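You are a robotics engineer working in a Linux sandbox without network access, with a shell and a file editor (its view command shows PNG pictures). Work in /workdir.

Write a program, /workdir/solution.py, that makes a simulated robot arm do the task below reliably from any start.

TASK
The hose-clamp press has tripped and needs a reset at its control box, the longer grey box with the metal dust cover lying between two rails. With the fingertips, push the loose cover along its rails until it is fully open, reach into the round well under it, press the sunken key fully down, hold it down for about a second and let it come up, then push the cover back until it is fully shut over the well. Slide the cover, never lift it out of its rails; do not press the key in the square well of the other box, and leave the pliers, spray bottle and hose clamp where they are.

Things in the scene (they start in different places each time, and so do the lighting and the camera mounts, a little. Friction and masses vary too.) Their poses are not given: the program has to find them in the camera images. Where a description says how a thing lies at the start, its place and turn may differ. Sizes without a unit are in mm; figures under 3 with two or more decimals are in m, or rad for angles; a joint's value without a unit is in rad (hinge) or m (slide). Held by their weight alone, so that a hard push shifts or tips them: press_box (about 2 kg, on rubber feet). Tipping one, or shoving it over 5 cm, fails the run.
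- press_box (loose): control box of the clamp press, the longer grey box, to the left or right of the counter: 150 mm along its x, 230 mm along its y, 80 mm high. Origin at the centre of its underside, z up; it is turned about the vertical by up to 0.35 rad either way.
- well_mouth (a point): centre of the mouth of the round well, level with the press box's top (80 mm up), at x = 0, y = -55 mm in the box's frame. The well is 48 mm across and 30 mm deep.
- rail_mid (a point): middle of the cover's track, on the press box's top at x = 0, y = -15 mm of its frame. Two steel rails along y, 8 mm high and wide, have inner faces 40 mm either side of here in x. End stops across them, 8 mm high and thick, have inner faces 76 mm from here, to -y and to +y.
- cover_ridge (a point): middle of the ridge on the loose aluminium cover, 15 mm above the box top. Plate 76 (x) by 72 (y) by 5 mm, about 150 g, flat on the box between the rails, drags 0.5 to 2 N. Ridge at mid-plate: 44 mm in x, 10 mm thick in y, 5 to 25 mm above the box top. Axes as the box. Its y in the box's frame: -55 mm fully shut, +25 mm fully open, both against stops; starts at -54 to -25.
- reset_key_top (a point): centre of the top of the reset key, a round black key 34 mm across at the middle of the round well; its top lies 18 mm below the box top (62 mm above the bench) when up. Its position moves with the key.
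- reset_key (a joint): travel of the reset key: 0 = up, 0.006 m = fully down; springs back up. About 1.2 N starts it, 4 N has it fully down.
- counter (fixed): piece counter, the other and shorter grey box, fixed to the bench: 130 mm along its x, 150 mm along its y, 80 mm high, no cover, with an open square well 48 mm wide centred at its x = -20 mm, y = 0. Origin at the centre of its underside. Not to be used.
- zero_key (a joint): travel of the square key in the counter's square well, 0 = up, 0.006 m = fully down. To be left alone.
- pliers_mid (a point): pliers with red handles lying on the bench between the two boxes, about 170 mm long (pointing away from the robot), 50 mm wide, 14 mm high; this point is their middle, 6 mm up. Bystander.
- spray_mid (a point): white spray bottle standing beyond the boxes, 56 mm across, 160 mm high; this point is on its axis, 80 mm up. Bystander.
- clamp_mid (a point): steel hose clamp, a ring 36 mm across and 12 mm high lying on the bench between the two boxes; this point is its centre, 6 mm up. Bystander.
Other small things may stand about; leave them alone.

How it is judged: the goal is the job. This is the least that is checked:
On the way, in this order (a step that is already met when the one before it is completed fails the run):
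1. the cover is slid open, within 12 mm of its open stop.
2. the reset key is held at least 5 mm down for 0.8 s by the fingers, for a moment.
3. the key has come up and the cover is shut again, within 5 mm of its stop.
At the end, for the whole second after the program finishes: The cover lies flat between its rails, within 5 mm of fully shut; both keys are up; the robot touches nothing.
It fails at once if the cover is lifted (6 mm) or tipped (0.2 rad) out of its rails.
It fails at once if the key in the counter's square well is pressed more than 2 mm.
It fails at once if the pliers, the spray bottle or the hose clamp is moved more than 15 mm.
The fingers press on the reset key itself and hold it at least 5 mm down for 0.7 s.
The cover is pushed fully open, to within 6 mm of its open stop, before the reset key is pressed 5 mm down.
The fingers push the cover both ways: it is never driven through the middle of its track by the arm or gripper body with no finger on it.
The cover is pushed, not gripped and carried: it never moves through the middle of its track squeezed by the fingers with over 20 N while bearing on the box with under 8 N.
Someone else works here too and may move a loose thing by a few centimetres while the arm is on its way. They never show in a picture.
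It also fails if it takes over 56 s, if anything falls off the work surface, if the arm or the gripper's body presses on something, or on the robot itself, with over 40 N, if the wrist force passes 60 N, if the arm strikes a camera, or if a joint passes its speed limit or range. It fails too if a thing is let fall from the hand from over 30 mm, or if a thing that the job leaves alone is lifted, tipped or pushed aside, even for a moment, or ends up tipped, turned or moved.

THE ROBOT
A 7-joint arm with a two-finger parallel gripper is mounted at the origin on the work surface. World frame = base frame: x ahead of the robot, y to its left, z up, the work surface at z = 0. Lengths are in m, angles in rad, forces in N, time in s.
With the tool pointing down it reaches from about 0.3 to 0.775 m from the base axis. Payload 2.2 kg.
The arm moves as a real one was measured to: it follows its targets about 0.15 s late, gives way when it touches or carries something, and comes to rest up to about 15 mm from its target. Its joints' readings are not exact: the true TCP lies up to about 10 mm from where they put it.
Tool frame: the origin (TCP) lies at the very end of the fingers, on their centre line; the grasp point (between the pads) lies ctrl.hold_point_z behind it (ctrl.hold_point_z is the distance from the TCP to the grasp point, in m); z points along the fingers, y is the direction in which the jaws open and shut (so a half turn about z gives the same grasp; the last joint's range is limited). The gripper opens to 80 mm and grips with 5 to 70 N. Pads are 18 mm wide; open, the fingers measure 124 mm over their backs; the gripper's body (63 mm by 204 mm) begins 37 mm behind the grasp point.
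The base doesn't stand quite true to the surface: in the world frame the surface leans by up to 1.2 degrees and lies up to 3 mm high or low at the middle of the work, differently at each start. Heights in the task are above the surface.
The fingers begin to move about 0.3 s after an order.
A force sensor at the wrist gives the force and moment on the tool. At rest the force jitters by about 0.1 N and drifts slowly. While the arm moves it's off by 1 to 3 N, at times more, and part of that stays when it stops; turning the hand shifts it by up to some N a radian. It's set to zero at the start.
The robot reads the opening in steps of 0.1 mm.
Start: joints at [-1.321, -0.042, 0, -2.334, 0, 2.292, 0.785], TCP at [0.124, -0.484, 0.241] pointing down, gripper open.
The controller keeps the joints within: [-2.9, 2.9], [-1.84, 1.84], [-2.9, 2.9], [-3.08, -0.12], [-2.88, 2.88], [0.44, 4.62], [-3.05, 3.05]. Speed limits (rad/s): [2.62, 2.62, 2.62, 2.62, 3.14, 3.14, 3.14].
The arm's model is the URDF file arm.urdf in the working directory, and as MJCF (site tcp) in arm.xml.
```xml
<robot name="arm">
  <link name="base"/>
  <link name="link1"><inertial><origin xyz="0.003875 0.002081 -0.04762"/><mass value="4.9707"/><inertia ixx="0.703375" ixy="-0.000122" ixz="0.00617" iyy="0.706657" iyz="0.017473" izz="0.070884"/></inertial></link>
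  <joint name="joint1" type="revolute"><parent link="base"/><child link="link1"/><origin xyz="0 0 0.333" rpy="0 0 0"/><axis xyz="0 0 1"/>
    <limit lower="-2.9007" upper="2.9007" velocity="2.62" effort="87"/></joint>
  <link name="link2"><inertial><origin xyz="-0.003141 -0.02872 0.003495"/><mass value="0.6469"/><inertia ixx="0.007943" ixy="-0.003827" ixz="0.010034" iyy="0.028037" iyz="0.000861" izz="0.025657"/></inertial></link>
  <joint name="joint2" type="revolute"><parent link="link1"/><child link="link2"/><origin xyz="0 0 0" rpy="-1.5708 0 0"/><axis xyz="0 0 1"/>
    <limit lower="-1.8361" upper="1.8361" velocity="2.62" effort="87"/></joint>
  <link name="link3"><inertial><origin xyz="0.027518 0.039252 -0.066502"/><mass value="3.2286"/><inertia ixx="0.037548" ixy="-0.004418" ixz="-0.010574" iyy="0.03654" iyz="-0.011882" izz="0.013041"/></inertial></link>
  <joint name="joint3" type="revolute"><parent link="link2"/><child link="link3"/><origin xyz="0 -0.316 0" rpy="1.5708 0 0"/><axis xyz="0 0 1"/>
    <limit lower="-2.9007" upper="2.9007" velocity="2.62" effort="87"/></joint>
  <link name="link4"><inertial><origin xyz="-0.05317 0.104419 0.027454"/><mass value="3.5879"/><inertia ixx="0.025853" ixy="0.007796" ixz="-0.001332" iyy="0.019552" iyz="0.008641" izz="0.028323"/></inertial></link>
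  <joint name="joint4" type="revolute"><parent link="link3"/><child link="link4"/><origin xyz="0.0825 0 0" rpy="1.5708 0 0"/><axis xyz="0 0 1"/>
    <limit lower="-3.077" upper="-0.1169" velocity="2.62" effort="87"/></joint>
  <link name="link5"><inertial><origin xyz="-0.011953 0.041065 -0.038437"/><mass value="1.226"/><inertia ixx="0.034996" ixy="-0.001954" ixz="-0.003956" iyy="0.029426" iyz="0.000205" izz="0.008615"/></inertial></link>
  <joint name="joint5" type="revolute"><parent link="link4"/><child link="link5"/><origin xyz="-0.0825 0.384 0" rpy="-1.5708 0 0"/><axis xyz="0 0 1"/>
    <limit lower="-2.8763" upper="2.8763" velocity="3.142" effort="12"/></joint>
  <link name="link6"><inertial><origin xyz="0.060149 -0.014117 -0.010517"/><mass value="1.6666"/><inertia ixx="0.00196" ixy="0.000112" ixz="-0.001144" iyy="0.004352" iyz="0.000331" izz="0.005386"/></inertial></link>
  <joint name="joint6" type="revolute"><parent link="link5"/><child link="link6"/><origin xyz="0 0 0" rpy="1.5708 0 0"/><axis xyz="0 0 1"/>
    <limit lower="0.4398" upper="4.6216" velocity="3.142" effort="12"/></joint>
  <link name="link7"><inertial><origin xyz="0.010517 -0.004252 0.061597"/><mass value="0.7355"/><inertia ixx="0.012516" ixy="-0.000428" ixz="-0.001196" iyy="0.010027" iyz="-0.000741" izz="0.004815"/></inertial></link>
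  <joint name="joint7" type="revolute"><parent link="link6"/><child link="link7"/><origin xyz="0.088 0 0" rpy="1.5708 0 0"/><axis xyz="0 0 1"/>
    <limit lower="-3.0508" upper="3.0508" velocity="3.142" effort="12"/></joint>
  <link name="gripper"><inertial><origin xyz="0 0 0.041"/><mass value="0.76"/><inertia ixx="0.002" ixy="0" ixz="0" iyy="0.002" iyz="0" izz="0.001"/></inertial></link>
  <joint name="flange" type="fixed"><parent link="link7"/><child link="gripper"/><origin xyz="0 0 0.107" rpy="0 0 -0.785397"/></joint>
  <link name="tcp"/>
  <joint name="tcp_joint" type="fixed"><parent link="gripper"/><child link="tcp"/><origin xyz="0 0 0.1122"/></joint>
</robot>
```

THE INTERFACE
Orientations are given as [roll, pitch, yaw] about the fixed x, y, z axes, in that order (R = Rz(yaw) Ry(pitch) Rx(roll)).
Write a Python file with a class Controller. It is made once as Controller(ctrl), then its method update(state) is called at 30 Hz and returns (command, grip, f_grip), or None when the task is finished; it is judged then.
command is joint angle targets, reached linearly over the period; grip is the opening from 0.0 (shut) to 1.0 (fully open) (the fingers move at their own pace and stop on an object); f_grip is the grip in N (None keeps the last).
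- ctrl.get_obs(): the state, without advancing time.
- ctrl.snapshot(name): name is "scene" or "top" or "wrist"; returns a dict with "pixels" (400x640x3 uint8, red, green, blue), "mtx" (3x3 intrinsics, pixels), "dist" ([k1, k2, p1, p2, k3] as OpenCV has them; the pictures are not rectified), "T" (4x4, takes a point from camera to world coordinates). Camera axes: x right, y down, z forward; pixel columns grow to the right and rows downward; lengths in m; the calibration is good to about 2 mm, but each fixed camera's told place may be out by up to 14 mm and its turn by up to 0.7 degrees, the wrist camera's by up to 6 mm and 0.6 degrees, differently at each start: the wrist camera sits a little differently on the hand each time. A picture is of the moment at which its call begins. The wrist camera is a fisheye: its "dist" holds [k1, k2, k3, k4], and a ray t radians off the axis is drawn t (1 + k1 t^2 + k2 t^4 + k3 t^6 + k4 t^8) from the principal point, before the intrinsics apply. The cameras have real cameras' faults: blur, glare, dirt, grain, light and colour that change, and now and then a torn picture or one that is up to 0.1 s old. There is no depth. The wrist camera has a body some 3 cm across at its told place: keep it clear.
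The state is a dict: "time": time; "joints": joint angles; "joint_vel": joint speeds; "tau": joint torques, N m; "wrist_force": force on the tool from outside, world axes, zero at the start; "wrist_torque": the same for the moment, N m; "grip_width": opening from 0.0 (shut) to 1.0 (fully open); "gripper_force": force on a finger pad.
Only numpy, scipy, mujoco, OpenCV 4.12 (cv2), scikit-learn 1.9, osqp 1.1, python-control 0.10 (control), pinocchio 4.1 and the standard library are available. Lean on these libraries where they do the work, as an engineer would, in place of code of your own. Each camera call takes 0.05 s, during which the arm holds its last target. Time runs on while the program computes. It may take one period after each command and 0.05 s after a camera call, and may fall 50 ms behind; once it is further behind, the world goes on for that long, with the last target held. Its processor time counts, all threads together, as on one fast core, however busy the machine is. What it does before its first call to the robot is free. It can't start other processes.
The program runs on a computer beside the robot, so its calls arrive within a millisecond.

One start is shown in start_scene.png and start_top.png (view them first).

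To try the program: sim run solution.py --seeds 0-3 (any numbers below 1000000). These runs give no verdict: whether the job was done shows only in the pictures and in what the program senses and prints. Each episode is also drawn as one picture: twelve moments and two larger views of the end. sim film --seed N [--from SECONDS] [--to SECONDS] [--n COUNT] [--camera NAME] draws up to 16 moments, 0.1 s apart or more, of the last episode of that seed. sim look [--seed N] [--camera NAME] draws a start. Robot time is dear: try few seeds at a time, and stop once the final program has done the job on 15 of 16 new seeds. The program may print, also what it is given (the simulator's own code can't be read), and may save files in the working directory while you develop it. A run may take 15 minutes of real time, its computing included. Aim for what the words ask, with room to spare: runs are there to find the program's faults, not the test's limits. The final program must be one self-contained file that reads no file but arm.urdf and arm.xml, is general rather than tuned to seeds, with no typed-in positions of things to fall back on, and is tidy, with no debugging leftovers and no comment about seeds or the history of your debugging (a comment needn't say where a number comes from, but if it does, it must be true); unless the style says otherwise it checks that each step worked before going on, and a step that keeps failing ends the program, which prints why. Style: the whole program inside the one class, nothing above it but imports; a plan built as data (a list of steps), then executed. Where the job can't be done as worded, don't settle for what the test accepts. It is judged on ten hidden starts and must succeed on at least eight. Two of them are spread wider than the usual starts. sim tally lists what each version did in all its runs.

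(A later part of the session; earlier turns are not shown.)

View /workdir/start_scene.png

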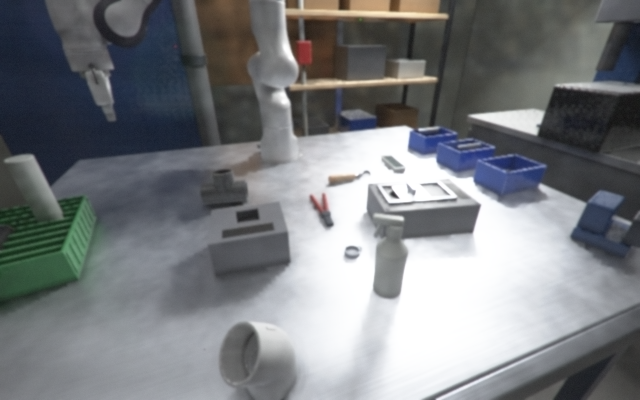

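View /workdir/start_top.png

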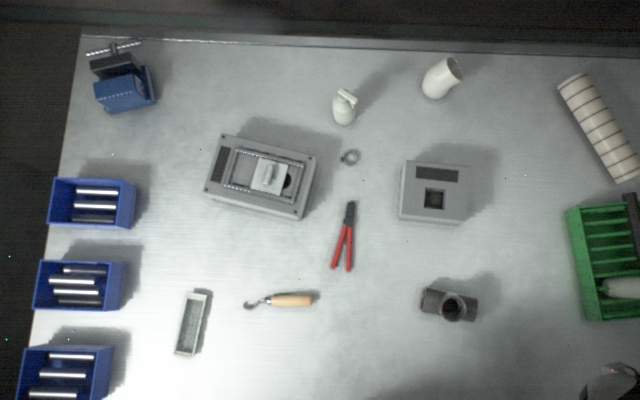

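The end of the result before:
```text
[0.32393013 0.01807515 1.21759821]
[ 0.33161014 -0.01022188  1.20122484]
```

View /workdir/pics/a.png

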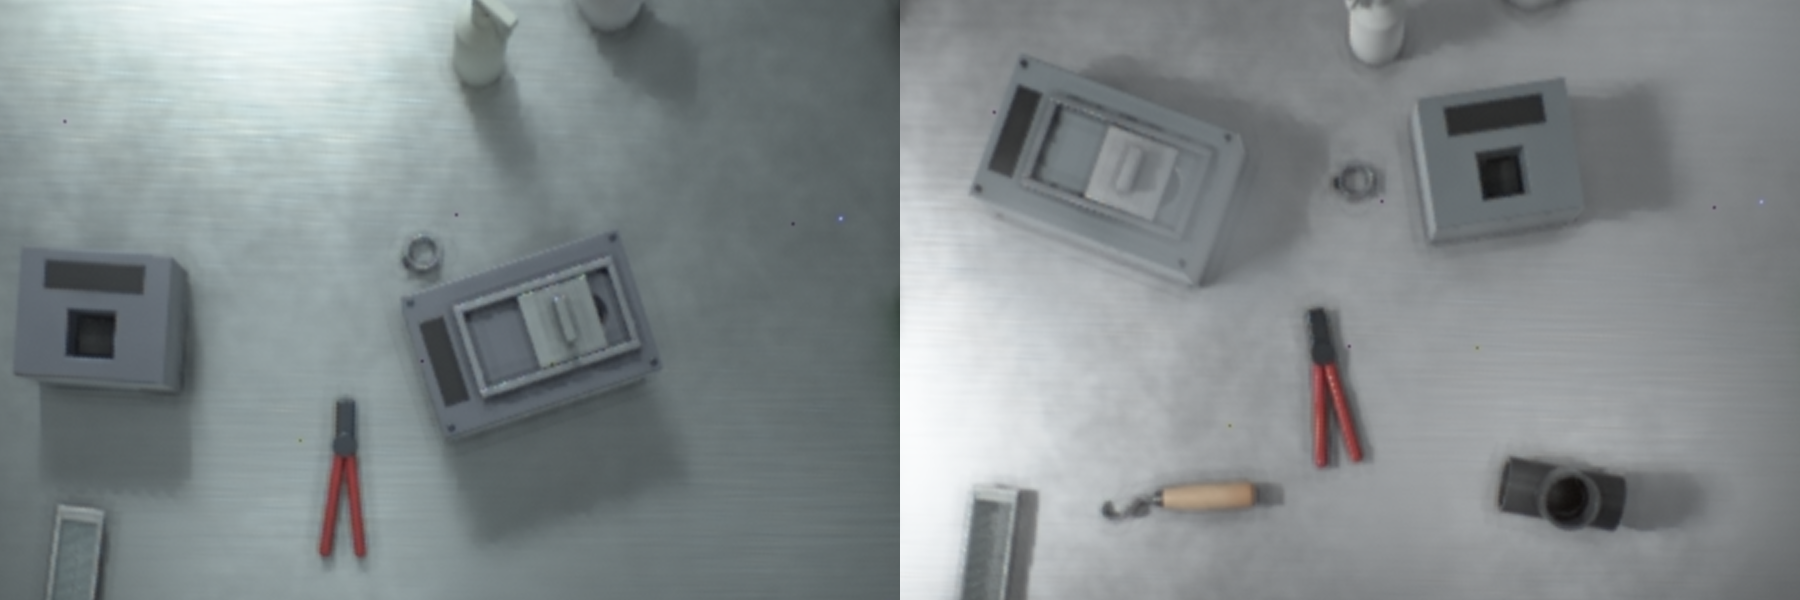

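```bash
cd /workdir; cat > dev/det.py <<'E'
import numpy as np, cv2
def project(shot,P,fish,T=None):
    T=shot['T'] if T is None else T
    C=(P-T[:3,3])@T[:3,:3]
    r=np.hypot(C[...,0],C[...,1])+1e-12;k=shot['dist'];K=shot['mtx']
    if fish:
        t=np.arctan2(r,C[...,2]);d=t*(1+k[0]*t*t)
    else:
        t=r/C[...,2];d=t*(1+k[0]*t*t)
    return np.stack([K[0,0]*C[...,0]*d/r+K[0,2],K[1,1]*C[...,1]*d/r+K[1,2]],-1)
def detect(shot,res=.002):
    xs=np.arange(.15,.95,res);ys=np.arange(-.6,.6,res)
    X,Y=np.meshgrid(xs,ys,indexing='ij')
    uv=project(shot,np.stack([X,Y,X*0+.082],-1),False).astype('f4')
    g=cv2.medianBlur(cv2.cvtColor(shot['pixels'],cv2.COLOR_RGB2GRAY),3).astype('f4')
    g=cv2.GaussianBlur(np.log(cv2.remap(g,uv,None,cv2.INTER_LINEAR,borderMode=cv2.BORDER_REPLICATE)+10),(0,0),.8)
    gx=cv2.Sobel(g,cv2.CV_32F,0,1)/8;gy=cv2.Sobel(g,cv2.CV_32F,1,0)/8
    best=[]
    n=int(.145/res)
    for yaw in np.arange(-.6,.61,.04):
        c,s=np.cos(yaw),np.sin(yaw)
        a=abs(c*gx+s*gy);b=abs(-s*gx+c*gy);m=np.hypot(a,b)+.02
        F=[(a-b)/m,(b-a)/m];K=[np.zeros((2*n+1,2*n+1),'f4') for _ in range(2)]
        for (hx,y0,y1,w) in [(.075,-.115,.115,1),(.048,-.099,.069,1),(.04,-.091,.061,1),(.045,.081,.105,2)]:
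            for ax,pts in ((0,[(x,y) for x in(-hx,hx) for y in np.arange(y0,y1,.001)]),(1,[(x,y) for y in(y0,y1) for x in np.arange(-hx,hx,.001)])):
                p=np.array(pts)@np.array([[c,s],[-s,c]]);i=np.rint(p/res).astype(int)+n
                np.add.at(K[ax],(i[:,0],i[:,1]),w)
        S=sum(cv2.filter2D(f.astype('f4'),-1,k,borderType=cv2.BORDER_CONSTANT) for f,k in zip(F,K))/sum(k.sum() for k in K)
        i,j=np.unravel_index(S.argmax(),S.shape);best.append((S[i,j],xs[i],ys[j],yaw))
    return max(best)
if __name__=='__main__':
    import pickle,glob,time
    for f in sorted(glob.glob('data/p0*')):
        s=pickle.load(open(f,'rb'))['top'];t=time.time();print(detect(s),time.time()-t)
    for i in range(3,12):
        s['pixels']=cv2.imread('pics/look_%d.png'%i)[...,::-1].copy();print(np.round(detect(s),3))
E
python dev/det.py
{ sed '/^if __name__/,$d' dev/det.py; cat <<'E'
import mujoco, pickle
from scipy.spatial.transform import Rotation as Rot
class Controller:
    def __init__(s,c):
        s.c=c;s.m=mujoco.MjModel.from_xml_path('arm.xml');s.d=mujoco.MjData(s.m)
        s.st=c.get_obs();s.q=s.st['joints'].copy();s.g=1.;s.log=[];s.shots=[];s.gen=s.run()
    def fk(s,q):
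        s.d.qpos[:]=q;mujoco.mj_kinematics(s.m,s.d);mujoco.mj_comPos(s.m,s.d)
        return s.d.site_xpos[0].copy(),s.d.site_xmat[0].reshape(3,3).copy()
    def ik(s,p,yaw,q):
        R=Rot.from_euler('xyz',[np.pi,0,yaw]).as_matrix();q=q.copy();J=np.zeros((6,7))
        for _ in range(30):
            a,B=s.fk(q);e=np.r_[p-a,Rot.from_matrix(R@B.T).as_rotvec()]
            if abs(e).max()<1e-6:break
            mujoco.mj_jacSite(s.m,s.d,J[:3],J[3:],0);k=[0,1,3,4,5,6]
            dq=np.linalg.solve(J[:,k],e);q[k]+=dq*min(1,.4/abs(dq).max())
        return q
    def go(s,p,yaw,T,w=.8):
        q0=s.q.copy();q1=s.ik(np.array(p),yaw,q0);n=int(T*30)
        for i in range(1,n+1):
            u=i/n;s.q=q0+(q1-q0)*u**3*(10-15*u+6*u*u);yield
        for i in range(int(w*30)):yield
    def snap(s,tag,n='wrist'):
        s.shots.append((tag,s.c.get_obs(),s.c.snapshot(n)))
    def run(s):
        s.snap('top','top');sc,x,y,yaw=detect(s.shots[0][2]);print(sc,x,y,yaw)
        R=Rot.from_euler('z',yaw).as_matrix();B=lambda a,b,c:np.array([x,y,.08])+R@[a,b,c]
        yield from s.go([.2,-.46,.32],-1.1,1,0)
        yield from s.go(B(0,-.02,.2),yaw-.6,2.5);s.snap('a')
        yield from s.go(B(0,-.02,.2),yaw+np.pi/2,2);s.snap('b')
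        yield from s.go(B(0,-.02,.12),yaw+np.pi/2,1);s.snap('c')
        s.g=0
        yield from s.go(B(0,-.055,.06),yaw+np.pi/2,1,1.2);s.snap('d')
        yield from s.go(B(0,-.075,.045),yaw+np.pi/2,1);s.snap('e')
        yield from s.go(B(0,.02,.045),yaw+np.pi/2,2);s.snap('f');s.snap('sc','scene')
        pickle.dump((s.log,s.shots,(x,y,yaw)),open('/workdir/data/p1_%d.pkl'%(x*1000),'wb'))
    def update(s,st):
        s.st=st
        try: next(s.gen)
        except StopIteration: return None
        s.log.append((st,s.q.copy(),s.fk(s.q),s.fk(st['joints'])))
        return s.q,s.g,20
E
} > dev/probe1.py; sim run dev/probe1.py --seeds 0-1; ls data
```

```text
(np.float32(0.5637696), np.float64(0.4680000000000003), np.float64(-0.08199999999999952), np.float64(0.32000000000000084)) 1.2292804718017578
(np.float32(0.46471924), np.float64(0.6380000000000005), np.float64(0.24800000000000078), np.float64(-0.35999999999999976)) 1.2561988830566406
[ 0.449  0.458  0.096 -0.24 ]
[ 0.554  0.576 -0.27  -0.08 ]
[ 0.531  0.596  0.116 -0.4  ]
[ 0.618  0.444 -0.228 -0.08 ]
[ 0.574  0.502  0.194 -0.12 ]
[ 0.485  0.562 -0.216 -0.32 ]
[0.608 0.582 0.22  0.28 ]
[ 0.511  0.62  -0.202  0.2  ]
[ 0.586  0.618  0.24  -0.32 ]
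seed 0: ran (18.05 s, 0.65 s of it while the program computed)
  peaks (forces smoothed over 0.04 s; joint_speed as a share of its limit): {'wrist_N': 1.48, 'joint_speed': 0.64}
  printed:
    0.46471924 0.6380000000000005 0.24800000000000078 -0.35999999999999976
seed 1: ran (18.0 s, 0.6 s of it while the program computed)
  peaks (forces smoothed over 0.04 s; joint_speed as a share of its limit): {'wrist_N': 1.37, 'joint_speed': 0.64}
  printed:
    0.5637696 0.4680000000000003 -0.08199999999999952 0.32000000000000084
seed 0 drawn, picture: /workdir/pics/film_4_0.png
seed 1 drawn, picture: /workdir/pics/film_4_1.png
2 run
p0_1799214781367812371.pkl
p0_1799214782288491174.pkl
p1_468.pkl
p1_638.pkl
```

```bash
cd /workdir; cat > dev/v1.py <<'E'
import pickle,glob,cv2,numpy as np
from scipy.spatial.transform import Rotation as Rot
np.set_printoptions(precision=2,suppress=True,linewidth=160)
for k,f in enumerate(sorted(glob.glob('data/p1*'))):
    log,shots,_=pickle.load(open(f,'rb'))
    I=[s[2]['pixels'][...,::-1] for s in shots[1:7]]
    cv2.imwrite('pics/w%d.png'%k,np.vstack([np.hstack(I[:3]),np.hstack(I[3:])]))
    for st,q,(p,R),(a,B) in log[::8]:
        print('%.2f'%st['time'],p*1e3,(a-p)*1e3,Rot.from_matrix(B@R.T).as_rotvec()*1e3,st['wrist_force'],(st['joints']-q)*1e3 if k==0 else '', round(st['grip_width'],3))
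E
python dev/v1.py
```

View /workdir/pics/w0.png

View /workdir/pics/w1.png

View /workdir/pics/film_4_1.png

```text
0.00 [ 123.59 -484.32  240.09] [-0.03 -0.   -0.03] [ 0.    0.   -0.08] [0. 0. 0.] [-0.06  0.03  0.   -0.04 -0.    0.07  0.02] 1.0
0.92 [ 136.55 -482.24  252.82] [-12.88  -2.04 -12.85] [  0.52   0.16 -35.81] [-0.5   0.04 -0.14] [-25.92  15.88   0.01 -18.06   0.    33.4    9.9 ] 1.0
1.18 [ 172.3  -472.37  289.49] [-25.52 -12.65 -34.97] [-15.24  -5.12 -93.69] [-1.76 -0.46 -1.62] [-60.72  49.17   4.86 -44.77  -0.   110.02  37.84] 1.0
1.45 [ 197.46 -461.33  317.11] [-10.49 -11.   -20.01] [-20.76  -8.08 -72.89] [ 2.39  1.38 -0.01] [-36.23  26.91   8.83 -29.35  -0.01  78.51  45.47] 1.0
1.72 [ 200.26 -459.88  319.98] [ 1.23 -2.38 -3.4 ] [-20.82  -8.05 -25.15] [0.61 0.6  0.46] [ -8.35  -1.31   8.83 -15.93  -0.01  36.91  25.56] 1.0
1.98 [ 210.73 -454.78  318.98] [-9.03 -6.83 -2.54] [-18.77  -7.29 -35.83] [-0.19  0.26  0.12] [-30.55  -1.35   8.71 -13.14  -0.01  31.89  13.92] 1.0
2.25 [ 244.94 -435.92  315.64] [-25.9  -17.51   0.7 ] [-17.55  -7.83 -64.79] [ 1.23  0.67 -0.48] [-70.51  -0.92   8.72  -3.77  -0.01  22.02   2.94] 1.0
2.52 [ 300.76 -396.7   309.81] [-38.2  -31.36   3.33] [-11.08  -5.79 -82.56] [-0.14  0.72  1.91] [-108.6     2.58   10.25    8.84   -0.01    6.18  -15.87] 1.0
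2.78 [ 363.93 -335.3   302.29] [-40.43 -43.45   4.42] [ -0.37   2.4  -98.19] [0.68 0.7  2.58] [-134.33    5.65   15.13   18.55   -0.    -14.26  -21.15] 1.0
3.05 [ 417.38 -259.56  294.38] [-33.15 -48.74   5.13] [   7.97   15.3  -103.08] [ 0.79 -0.95 -1.4 ] [-138.33    6.89   18.81   25.66   -0.01  -35.8   -16.61] 1.0
3.32 [ 451.58 -186.13  287.49] [-20.5  -44.41   4.31] [  6.86  20.44 -86.87] [ 1.13  1.81 -1.12] [-119.92    7.73   20.18   25.45   -0.01  -39.08  -13.06] 1.0
3.58 [ 467.93 -132.07  282.69] [ -9.75 -30.22   2.41] [  4.19  21.54 -53.27] [ 0.95  2.04 -1.75] [-85.1    8.31  20.2   21.06   0.   -34.5  -11.83] 1.0
3.85 [ 473.47 -105.66  280.4 ] [ -3.86 -12.61   0.47] [  2.59  21.79 -13.52] [ 1.82  3.4  -0.95] [-46.89   8.59  20.2   16.03  -0.   -29.2  -13.36] 1.0
4.12 [ 474.29 -100.98  280.  ] [-1.53 -0.99 -0.73] [ 2.1  21.54 12.28] [1.59 2.79 0.08] [-22.     8.63  19.79  12.67  -0.02 -25.5  -14.68] 1.0
4.38 [ 474.29 -100.98  280.  ] [-1.54 -0.97 -0.83] [ 2.45 21.3  12.28] [ 1.11  2.6  -0.04] [-19.11   8.63  16.87  12.36  -0.   -25.03 -14.68] 1.0
4.65 [ 474.29 -100.98  280.  ] [-1.55 -0.99 -0.84] [ 2.48 21.31 12.23] [ 1.05  2.41 -0.12] [-18.96   8.65  16.68  12.35  -0.   -25.03 -14.68] 1.0
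4.92 [ 474.29 -100.98  280.  ] [-1.55 -1.   -0.83] [ 2.47 21.3  12.22] [ 1.1   2.54 -0.25] [-18.96   8.64  16.67  12.36  -0.02 -25.03 -14.67] 1.0
5.23 [ 474.29 -100.98  280.  ] [-1.53 -0.95 -0.83] [  2.03  21.34 -29.38] [ 1.03  2.69 -0.14] [-18.85   8.64  16.67  12.36  -0.01 -25.03  27.04] 1.0
5.50 [ 474.29 -100.98  280.  ] [-1.29  0.21 -0.83] [   0.14   21.46 -201.29] [1.04 2.26 0.  ] [-16.42   8.64  16.67  12.36   0.   -25.02 201.39] 1.0
5.77 [ 474.29 -100.98  280.  ] [-1.28 -0.09 -0.81] [  -1.56   21.18 -367.17] [ 0.94  3.7  -0.28] [-16.4    8.64  16.04  12.36  -0.01 -24.72 366.67] 1.0
6.03 [ 474.29 -100.98  280.  ] [-1.29 -0.48 -0.77] [  -2.36   20.81 -453.94] [0.17 3.19 1.18] [-16.4    8.64  15.23  12.36  -0.01 -24.38 452.64] 1.0
6.30 [ 474.29 -100.98  280.  ] [-1.34 -0.69 -0.78] [  -1.96   20.83 -423.17] [-0.56  4.58 -0.59] [-16.41   8.63  14.77  12.35  -0.01 -24.38 421.4 ] 1.0
6.57 [ 474.29 -100.98  280.  ] [-1.45 -0.7  -0.9 ] [  -0.53   21.11 -288.6 ] [-2.93  5.17  0.32] [-16.4    8.64  14.7   12.06  -0.01 -24.37 286.77] 1.0
6.83 [ 474.29 -100.98  280.  ] [-1.56 -0.69 -1.03] [   1.31   21.3  -118.54] [-3.22  4.7  -1.18] [-16.41   8.63  14.69  11.78  -0.01 -24.37 116.68] 1.0
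7.10 [ 474.29 -100.98  280.  ] [-1.53 -0.33 -1.09] [  2.29  21.33 -28.27] [-3.3   4.16  0.21] [-15.67   8.63  14.69  11.64   0.   -24.36  27.14] 1.0
7.37 [ 474.29 -100.98  280.  ] [-1.49 -0.14 -1.09] [  2.38  21.32 -18.16] [-3.41  3.98  0.27] [-15.27   8.63  14.69  11.64  -0.01 -24.36  17.44] 1.0
7.63 [ 474.29 -100.98  280.  ] [-1.49 -0.14 -1.09] [  2.38  21.33 -17.46] [-3.31  4.08  0.16] [-15.28   8.64  14.69  11.65  -0.01 -24.37  16.74] 1.0
7.95 [ 474.44 -101.02  278.44] [-1.64 -0.11  0.47] [  2.39  21.32 -17.44] [-3.28  3.99  0.17] [-15.28   6.15  14.69  13.25  -0.   -28.45  16.7 ] 1.0
8.22 [ 476.04 -101.36  254.25] [-4.5   0.49 20.66] [  2.53  21.86 -17.43] [-2.97  4.7   0.31] [-15.28 -30.78  14.68  29.04   0.   -81.73  16.69] 1.0
8.48 [ 475.61 -101.27  216.47] [-4.78  0.6  26.25] [  3.31  22.43 -17.23] [-2.7   4.81 -0.5 ] [-15.25 -47.19  14.69  27.94   0.01 -97.76  16.59] 1.0
8.75 [ 474.31 -100.99  200.21] [-3.26  0.38  5.25] [  5.04  25.95 -17.14] [-2.73  4.11 -0.49] [-15.26  -7.41  14.69  14.18   0.01 -48.02  16.55] 1.0
9.02 [ 474.29 -100.98  200.  ] [-2.29  0.21 -2.21] [  4.76  23.44 -17.11] [-3.32  4.1  -0.07] [-15.24   8.28  14.69   9.84   0.01 -25.48  16.55] 1.0
9.28 [ 474.29 -100.98  200.  ] [-2.16  0.18 -2.16] [  4.64  22.81 -17.11] [-3.15  4.23  0.23] [-15.25   8.28  14.69   9.84   0.01 -24.84  16.55] 1.0
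9.55 [ 474.29 -100.98  200.  ] [-2.15  0.19 -2.16] [  4.63  22.81 -17.1 ] [-3.13  4.2   0.2 ] [-15.24   8.27  14.7    9.84   0.01 -24.84  16.55] 1.0
9.87 [ 475.22 -102.91  196.65] [-3.08  2.1   1.2 ] [  4.62  22.78 -17.11] [-3.16  4.09  0.23] [-11.77  -1.77  14.69   7.82   0.01 -32.83  20.02] 1.0
10.13 [ 480.46 -115.57  174.29] [-7.76 12.08 19.85] [  4.07  19.05 -16.5 ] [-2.73  4.34  1.22] [ 11.02 -59.02   9.47  -7.35   0.02 -71.16  36.98] 0.886
10.40 [ 484.55 -130.19  147.54] [-9.9  12.76 18.55] [  3.99  17.02 -16.73] [-2.59  4.01 -0.21] [ 21.19 -65.58  -1.23 -23.16   0.05 -59.9   36.66] 0.557
10.67 [ 485.3  -134.21  140.  ] [-7.73  4.27  0.84] [  4.35  17.32 -16.78] [-3.52  3.86 -0.29] [  5.74 -16.35  -1.53 -15.47   0.04 -18.73  20.97] 0.226
10.93 [ 485.3  -134.21  140.  ] [-4.95  2.52 -1.66] [  4.02  16.   -16.23] [-2.98  4.11  0.32] [  3.83  -3.7   -1.54  -6.28   0.04 -13.91  18.5 ] 0.005
11.20 [ 485.3  -134.21  140.  ] [-4.79  2.47 -1.54] [  3.93  15.69 -16.2 ] [-3.05  4.32  0.1 ] [  3.83  -3.71  -1.53  -5.96   0.04 -13.92  18.48] 0.005
11.47 [ 485.3  -134.21  140.  ] [-4.8   2.47 -1.54] [  3.94  15.68 -16.22] [-2.97  4.17  0.03] [  3.83  -3.72  -1.55  -5.97   0.05 -13.91  18.48] 0.005
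11.73 [ 485.3  -134.21  140.  ] [-4.8   2.48 -1.55] [  3.94  15.7  -16.18] [-3.07  4.14 -0.01] [  3.84  -3.71  -1.53  -5.97   0.04 -13.91  18.47] 0.005
12.05 [ 485.43 -134.57  139.72] [-4.94  2.84 -1.27] [  3.94  15.7  -16.21] [-3.12  4.1   0.09] [  4.45  -4.87  -1.54  -6.7    0.04 -14.36  19.1 ] 0.005
12.32 [ 487.44 -140.19  135.34] [-7.03  8.13  3.1 ] [  3.95  15.71 -15.72] [-3.05  4.22  0.12] [ 13.38 -22.81  -1.53 -17.77   0.04 -21.24  27.55] 0.005
12.58 [ 490.38 -149.18  128.22] [-9.18  9.9   6.36] [  3.9   14.8  -16.23] [-2.99  4.73  0.36] [ 15.19 -36.52  -1.54 -27.48   0.05 -24.35  29.87] 0.005
12.85 [ 491.58 -153.14  125.04] [-7.33  5.17  1.61] [  4.41  15.93 -16.47] [-2.91  4.21  0.11] [  7.09 -18.08  -1.55 -16.74   0.04 -17.86  22.01] 0.005
13.12 [ 491.59 -153.19  125.  ] [-5.64  3.21 -0.59] [  4.67  16.6  -16.05] [-3.18  4.29  0.41] [  4.35  -7.8   -1.54  -8.79   0.06 -16.25  18.85] 0.005
13.38 [ 491.59 -153.19  125.  ] [-5.5   3.16 -0.49] [  4.57  16.31 -16.02] [-3.18  4.33  0.29] [  4.35  -7.81  -1.54  -8.5    0.05 -16.25  18.83] 0.005
13.65 [ 491.59 -153.19  125.  ] [-5.5   3.16 -0.49] [  4.58  16.33 -16.02] [-3.1   4.2   0.31] [  4.35  -7.8   -1.54  -8.51   0.05 -16.25  18.82] 0.005
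13.97 [ 491.42 -152.37  125.01] [-5.32  2.34 -0.49] [  4.57  16.3  -16.  ] [-3.26  4.19  0.14] [  2.93  -6.87  -1.54  -7.07   0.05 -16.73  17.38] 0.005
14.23 [ 489.78 -144.91  125.11] [-3.67 -5.08 -0.59] [  4.59  16.31 -15.91] [-3.29  4.    0.47] [-10.09   1.83  -1.44   5.94   0.05 -21.05   4.37] 0.005
14.50 [ 485.66 -128.44  125.27] [  1.68 -13.76  -1.52] [ 5.88 18.14 -0.9 ] [-3.53  4.66 -0.65] [-28.07  21.25   2.55  32.91   0.05 -30.72 -24.72] 0.005
14.77 [ 479.05 -106.55  125.35] [  5.71 -17.15  -6.3 ] [ 8.16 27.55 20.08] [-2.7   4.05 -0.51] [-34.9   45.01   3.66  54.12   0.04 -37.84 -51.43] 0.005
15.03 [471.35 -85.38 125.27] [  6.94 -15.43  -6.2 ] [ 7.33 29.05 22.68] [-2.83  3.09  0.16] [-33.18  46.03   4.37  55.22   0.04 -39.14 -51.59] 0.005
15.30 [465.04 -70.32 125.11] [  5.02 -10.65  -5.38] [ 5.99 28.55 22.66] [-3.47  4.71 -0.36] [-25.19  37.01   4.43  43.62   0.04 -35.78 -43.49] 0.005
15.57 [462.04 -63.73 125.01] [ 2.17 -5.13 -5.04] [ 5.03 27.39 21.92] [-3.45  4.22 -0.1 ] [-14.86  27.32   4.42  29.81   0.05 -30.34 -32.43] 0.005
15.83 [461.71 -63.02 125.  ] [ 0.21 -2.2  -4.63] [ 4.58 26.1  21.03] [-3.23  4.08 -0.01] [ -9.27  20.55   4.42  20.91   0.04 -26.86 -25.94] 0.005
16.10 [461.71 -63.02 125.  ] [ 0.12 -2.18 -4.55] [ 4.51 25.69 20.75] [-3.3   3.96  0.01] [ -9.25  20.02   4.42  20.3    0.03 -26.37 -25.64] 0.005
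16.37 [461.71 -63.02 125.  ] [ 0.12 -2.17 -4.55] [ 4.51 25.68 20.76] [-3.38  3.97  0.07] [ -9.23  20.01   4.42  20.3    0.03 -26.35 -25.63] 0.005
0.00 [ 123.6  -484.31  240.09] [-0.03 -0.   -0.03] [ 0.    0.   -0.08] [0. 0. 0.]  1.0
0.97 [ 136.56 -482.24  252.83] [-12.87  -2.03 -12.85] [  0.52   0.16 -35.77] [-0.62 -0.32 -0.19]  1.0
1.23 [ 172.3  -472.36  289.49] [-25.52 -12.64 -34.96] [-15.25  -5.11 -93.66] [-0.73  0.21 -1.23]  1.0
1.50 [ 197.46 -461.33  317.11] [-10.5  -11.   -20.01] [-20.76  -8.07 -72.89] [0.39 1.26 0.31]  1.0
1.77 [ 200.46 -459.92  320.  ] [ 1.04 -2.33 -3.42] [-20.86  -8.06 -24.72] [-0.51  0.95 -0.04]  1.0
2.03 [ 219.22 -456.29  320.11] [-16.84  -5.12  -3.63] [-19.19  -7.33 -19.6 ] [-1.09  0.14 -0.34]  1.0
2.30 [ 282.06 -438.41  320.05] [-50.85 -13.44  -1.88] [-22.59 -10.13   7.82] [-2.41  0.8   0.83]  1.0
2.57 [ 388.4  -385.78  318.41] [-76.29 -37.12  -0.04] [-25.29 -16.86  12.  ] [-2.24 -1.36  0.68]  1.0
2.83 [ 509.42 -278.37  313.41] [-79.56 -73.09   1.87] [-21.91 -26.76  12.75] [-1.05  0.17 -0.09]  1.0
3.10 [ 601.77 -122.92  304.7 ] [-55.6  -98.9    3.73] [ -9.48 -32.44  14.92] [1.11 1.24 1.05]  1.0
3.37 [641.15  39.16 294.26] [-21.73 -94.76   3.72] [  4.71 -30.84  18.59] [-0.4  -1.32 -0.31]  1.0
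3.63 [641.39 160.3  285.47] [ -1.83 -62.97   1.82] [ 13.69 -24.25  22.75] [-2.44  0.97 -2.51]  1.0
3.90 [633.01 218.98 280.84] [ -0.03 -24.21  -1.13] [ 15.58 -18.15  24.92] [-1.29  0.66 -1.36]  1.0
4.17 [630.95 229.28 280.  ] [-2.73 -0.27 -3.19] [ 12.91 -15.49  24.47] [-1.8   0.18 -0.09]  1.0
4.43 [630.95 229.28 280.  ] [-1.63 -0.91 -2.98] [ 10.64 -14.95  20.6 ] [-1.75  0.03 -0.19]  1.0
4.70 [630.95 229.28 280.  ] [-1.63 -1.01 -2.93] [ 10.5  -14.76  20.44] [-1.66  0.13 -0.14]  1.0
4.97 [630.95 229.28 280.  ] [-1.63 -1.01 -2.93] [ 10.5  -14.76  20.44] [-1.56  0.11  0.  ]  1.0
5.28 [630.95 229.28 280.  ] [-1.63 -1.01 -2.93] [ 10.8  -14.52 -21.26] [-1.56  0.02 -0.08]  1.0
5.55 [630.95 229.28 280.  ] [-2.01  0.03 -2.93] [  12.09  -13.52 -199.39] [-1.78  0.4   0.77]  1.0
5.82 [630.95 229.28 280.  ] [-1.98  0.05 -2.88] [  13.28  -12.6  -366.48] [-2.59 -1.09  0.43]  1.0
6.08 [630.95 229.28 280.  ] [-1.82 -0.11 -2.73] [  13.9   -12.39 -453.12] [-3.96 -0.67 -0.25]  1.0
6.35 [630.95 229.28 280.  ] [-1.64 -0.22 -2.54] [  13.84  -12.99 -422.32] [-5.32 -3.89  0.78]  1.0
6.62 [630.95 229.28 280.  ] [-1.57 -0.21 -2.44] [  12.97  -14.03 -287.8 ] [-4.72 -4.98 -0.15]  1.0
6.88 [630.95 229.28 280.  ] [-1.56 -0.21 -2.42] [  11.72  -15.08 -117.73] [-3.43 -6.15  0.92]  1.0
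7.15 [630.95 229.28 280.  ] [-1.55 -0.21 -2.41] [ 11.03 -15.61 -27.76] [-3.61 -6.18  0.28]  1.0
7.42 [630.95 229.28 280.  ] [-1.58 -0.15 -2.42] [ 10.94 -15.63 -17.76] [-3.72 -6.48 -0.22]  1.0
7.68 [630.95 229.28 280.  ] [-1.58 -0.15 -2.41] [ 10.93 -15.65 -17.08] [-3.54 -6.54 -0.17]  1.0
8.00 [631.06 229.32 278.45] [-1.69 -0.18 -0.87] [ 10.94 -15.63 -17.03] [-3.48 -6.45 -0.2 ]  1.0
8.27 [632.17 229.72 254.43] [-3.15 -0.7  18.88] [  8.78  -9.65 -17.04] [-3.39 -6.53  0.62]  1.0
8.53 [631.88 229.62 216.63] [-3.42 -0.76 25.06] [ -1.24  18.71 -17.13] [-3.55 -5.75 -0.22]  1.0
8.80 [630.97 229.29 200.21] [-1.71 -0.04  3.55] [ -2.22  22.86 -17.11] [-3.16 -6.3  -1.04]  1.0
9.07 [630.95 229.28 200.  ] [-1.27  0.15 -2.55] [ -0.85  19.44 -17.15] [-3.95 -6.81  0.09]  1.0
9.33 [630.95 229.28 200.  ] [-1.16  0.19 -2.5 ] [ -0.66  18.92 -17.15] [-3.81 -6.65  0.17]  1.0
9.60 [630.95 229.28 200.  ] [-1.15  0.18 -2.51] [ -0.67  18.92 -17.18] [-3.79 -6.7   0.23]  1.0
9.92 [630.51 227.43 196.41] [-0.7   2.04  1.09] [ -0.66  18.91 -17.16] [-3.83 -6.67  0.16]  1.0
10.18 [626.76 215.12 173.22] [ 1.12 10.84 17.94] [ -3.13  20.09 -16.72] [-3.71 -5.39  0.73]  0.886
10.45 [620.65 200.58 147.08] [ 1.84  9.84 14.65] [ -8.1   22.14 -16.87] [-3.93 -5.73 -0.51]  0.557
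10.72 [618.62 196.53 140.  ] [-0.88  1.5  -0.38] [ -7.36  20.82 -16.95] [-3.63 -7.12  0.57]  0.226
10.98 [618.62 196.53 140.  ] [-1.11  0.78 -2.12] [ -6.18  17.36 -16.5 ] [-3.51 -6.6   0.25]  0.005
11.25 [618.62 196.53 140.  ] [-1.06  0.8  -2.09] [ -6.1   17.13 -16.47] [-3.7  -6.57  0.06]  0.005
11.52 [618.62 196.53 140.  ] [-1.06  0.79 -2.1 ] [ -6.11  17.13 -16.47] [-3.76 -6.52 -0.03]  0.005
11.78 [618.62 196.53 140.  ] [-1.06  0.79 -2.09] [ -6.11  17.12 -16.47] [-3.57 -6.55  0.03]  0.005
12.10 [618.5  196.16 139.71] [-0.94  1.16 -1.8 ] [ -6.11  17.14 -16.48] [-3.7  -6.47 -0.08]  0.005
12.37 [616.53 190.56 135.18] [0.68 6.34 2.14] [ -6.27  17.67 -16.09] [-3.58 -5.96  0.08]  0.005
12.63 [613.17 181.72 128.1 ] [1.72 7.37 2.5 ] [ -6.64  19.49 -16.48] [-4.06 -6.07  0.55]  0.005
12.90 [611.6  177.86 125.04] [ 0.72  2.96 -1.74] [ -6.42  19.55 -16.66] [-3.74 -6.61 -0.24]  0.005
13.17 [611.58 177.81 125.  ] [ 0.21  1.63 -3.35] [ -6.    18.28 -16.23] [-3.48 -6.46  0.39]  0.005
13.43 [611.58 177.81 125.  ] [ 0.28  1.65 -3.32] [ -5.92  18.   -16.19] [-3.69 -6.49  0.29]  0.005
13.70 [611.58 177.81 125.  ] [ 0.27  1.65 -3.33] [ -5.92  18.02 -16.19] [-3.55 -6.54  0.19]  0.005
14.02 [611.96 178.54 125.01] [-0.11  0.92 -3.33] [ -5.92  18.01 -16.18] [-3.62 -6.46  0.29]  0.005
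14.28 [615.39 185.25 125.12] [-3.34 -5.69 -3.36] [ -5.6   17.06 -16.14] [-3.65 -6.59  0.22]  0.005
14.55 [622.56 200.44 125.29] [-10.11 -13.84  -1.53] [-2.35 11.53 -6.25] [-3.51 -6.9  -0.32]  0.005
14.82 [631.21 221.51 125.37] [-11.58 -17.16   1.6 ] [ 3.51 -5.64 15.87] [-4.15 -6.43  0.74]  0.005
15.08 [638.54 242.92 125.29] [ -8.31 -15.72  -0.31] [  9.66 -21.59  22.47] [-4.08 -5.96 -0.04]  0.005
15.35 [643.07 258.8  125.12] [ -5.81 -11.    -0.38] [ 10.71 -22.4   22.92] [-3.26 -7.02 -0.72]  0.005
15.62 [644.86 265.94 125.01] [-3.24 -5.05 -1.06] [ 10.6  -20.85  22.54] [-2.57 -6.67  0.26]  0.005
15.88 [645.05 266.72 125.  ] [-1.29 -1.62 -1.61] [ 10.26 -19.59  21.93] [-3.42 -6.52 -0.18]  0.005
16.15 [645.05 266.72 125.  ] [-1.01 -1.5  -1.59] [ 10.05 -19.06  21.78] [-3.63 -6.56 -0.14]  0.005
16.42 [645.05 266.72 125.  ] [-1.02 -1.51 -1.6 ] [ 10.02 -18.98  21.74] [-3.73 -6.76 -0.02]  0.005
```

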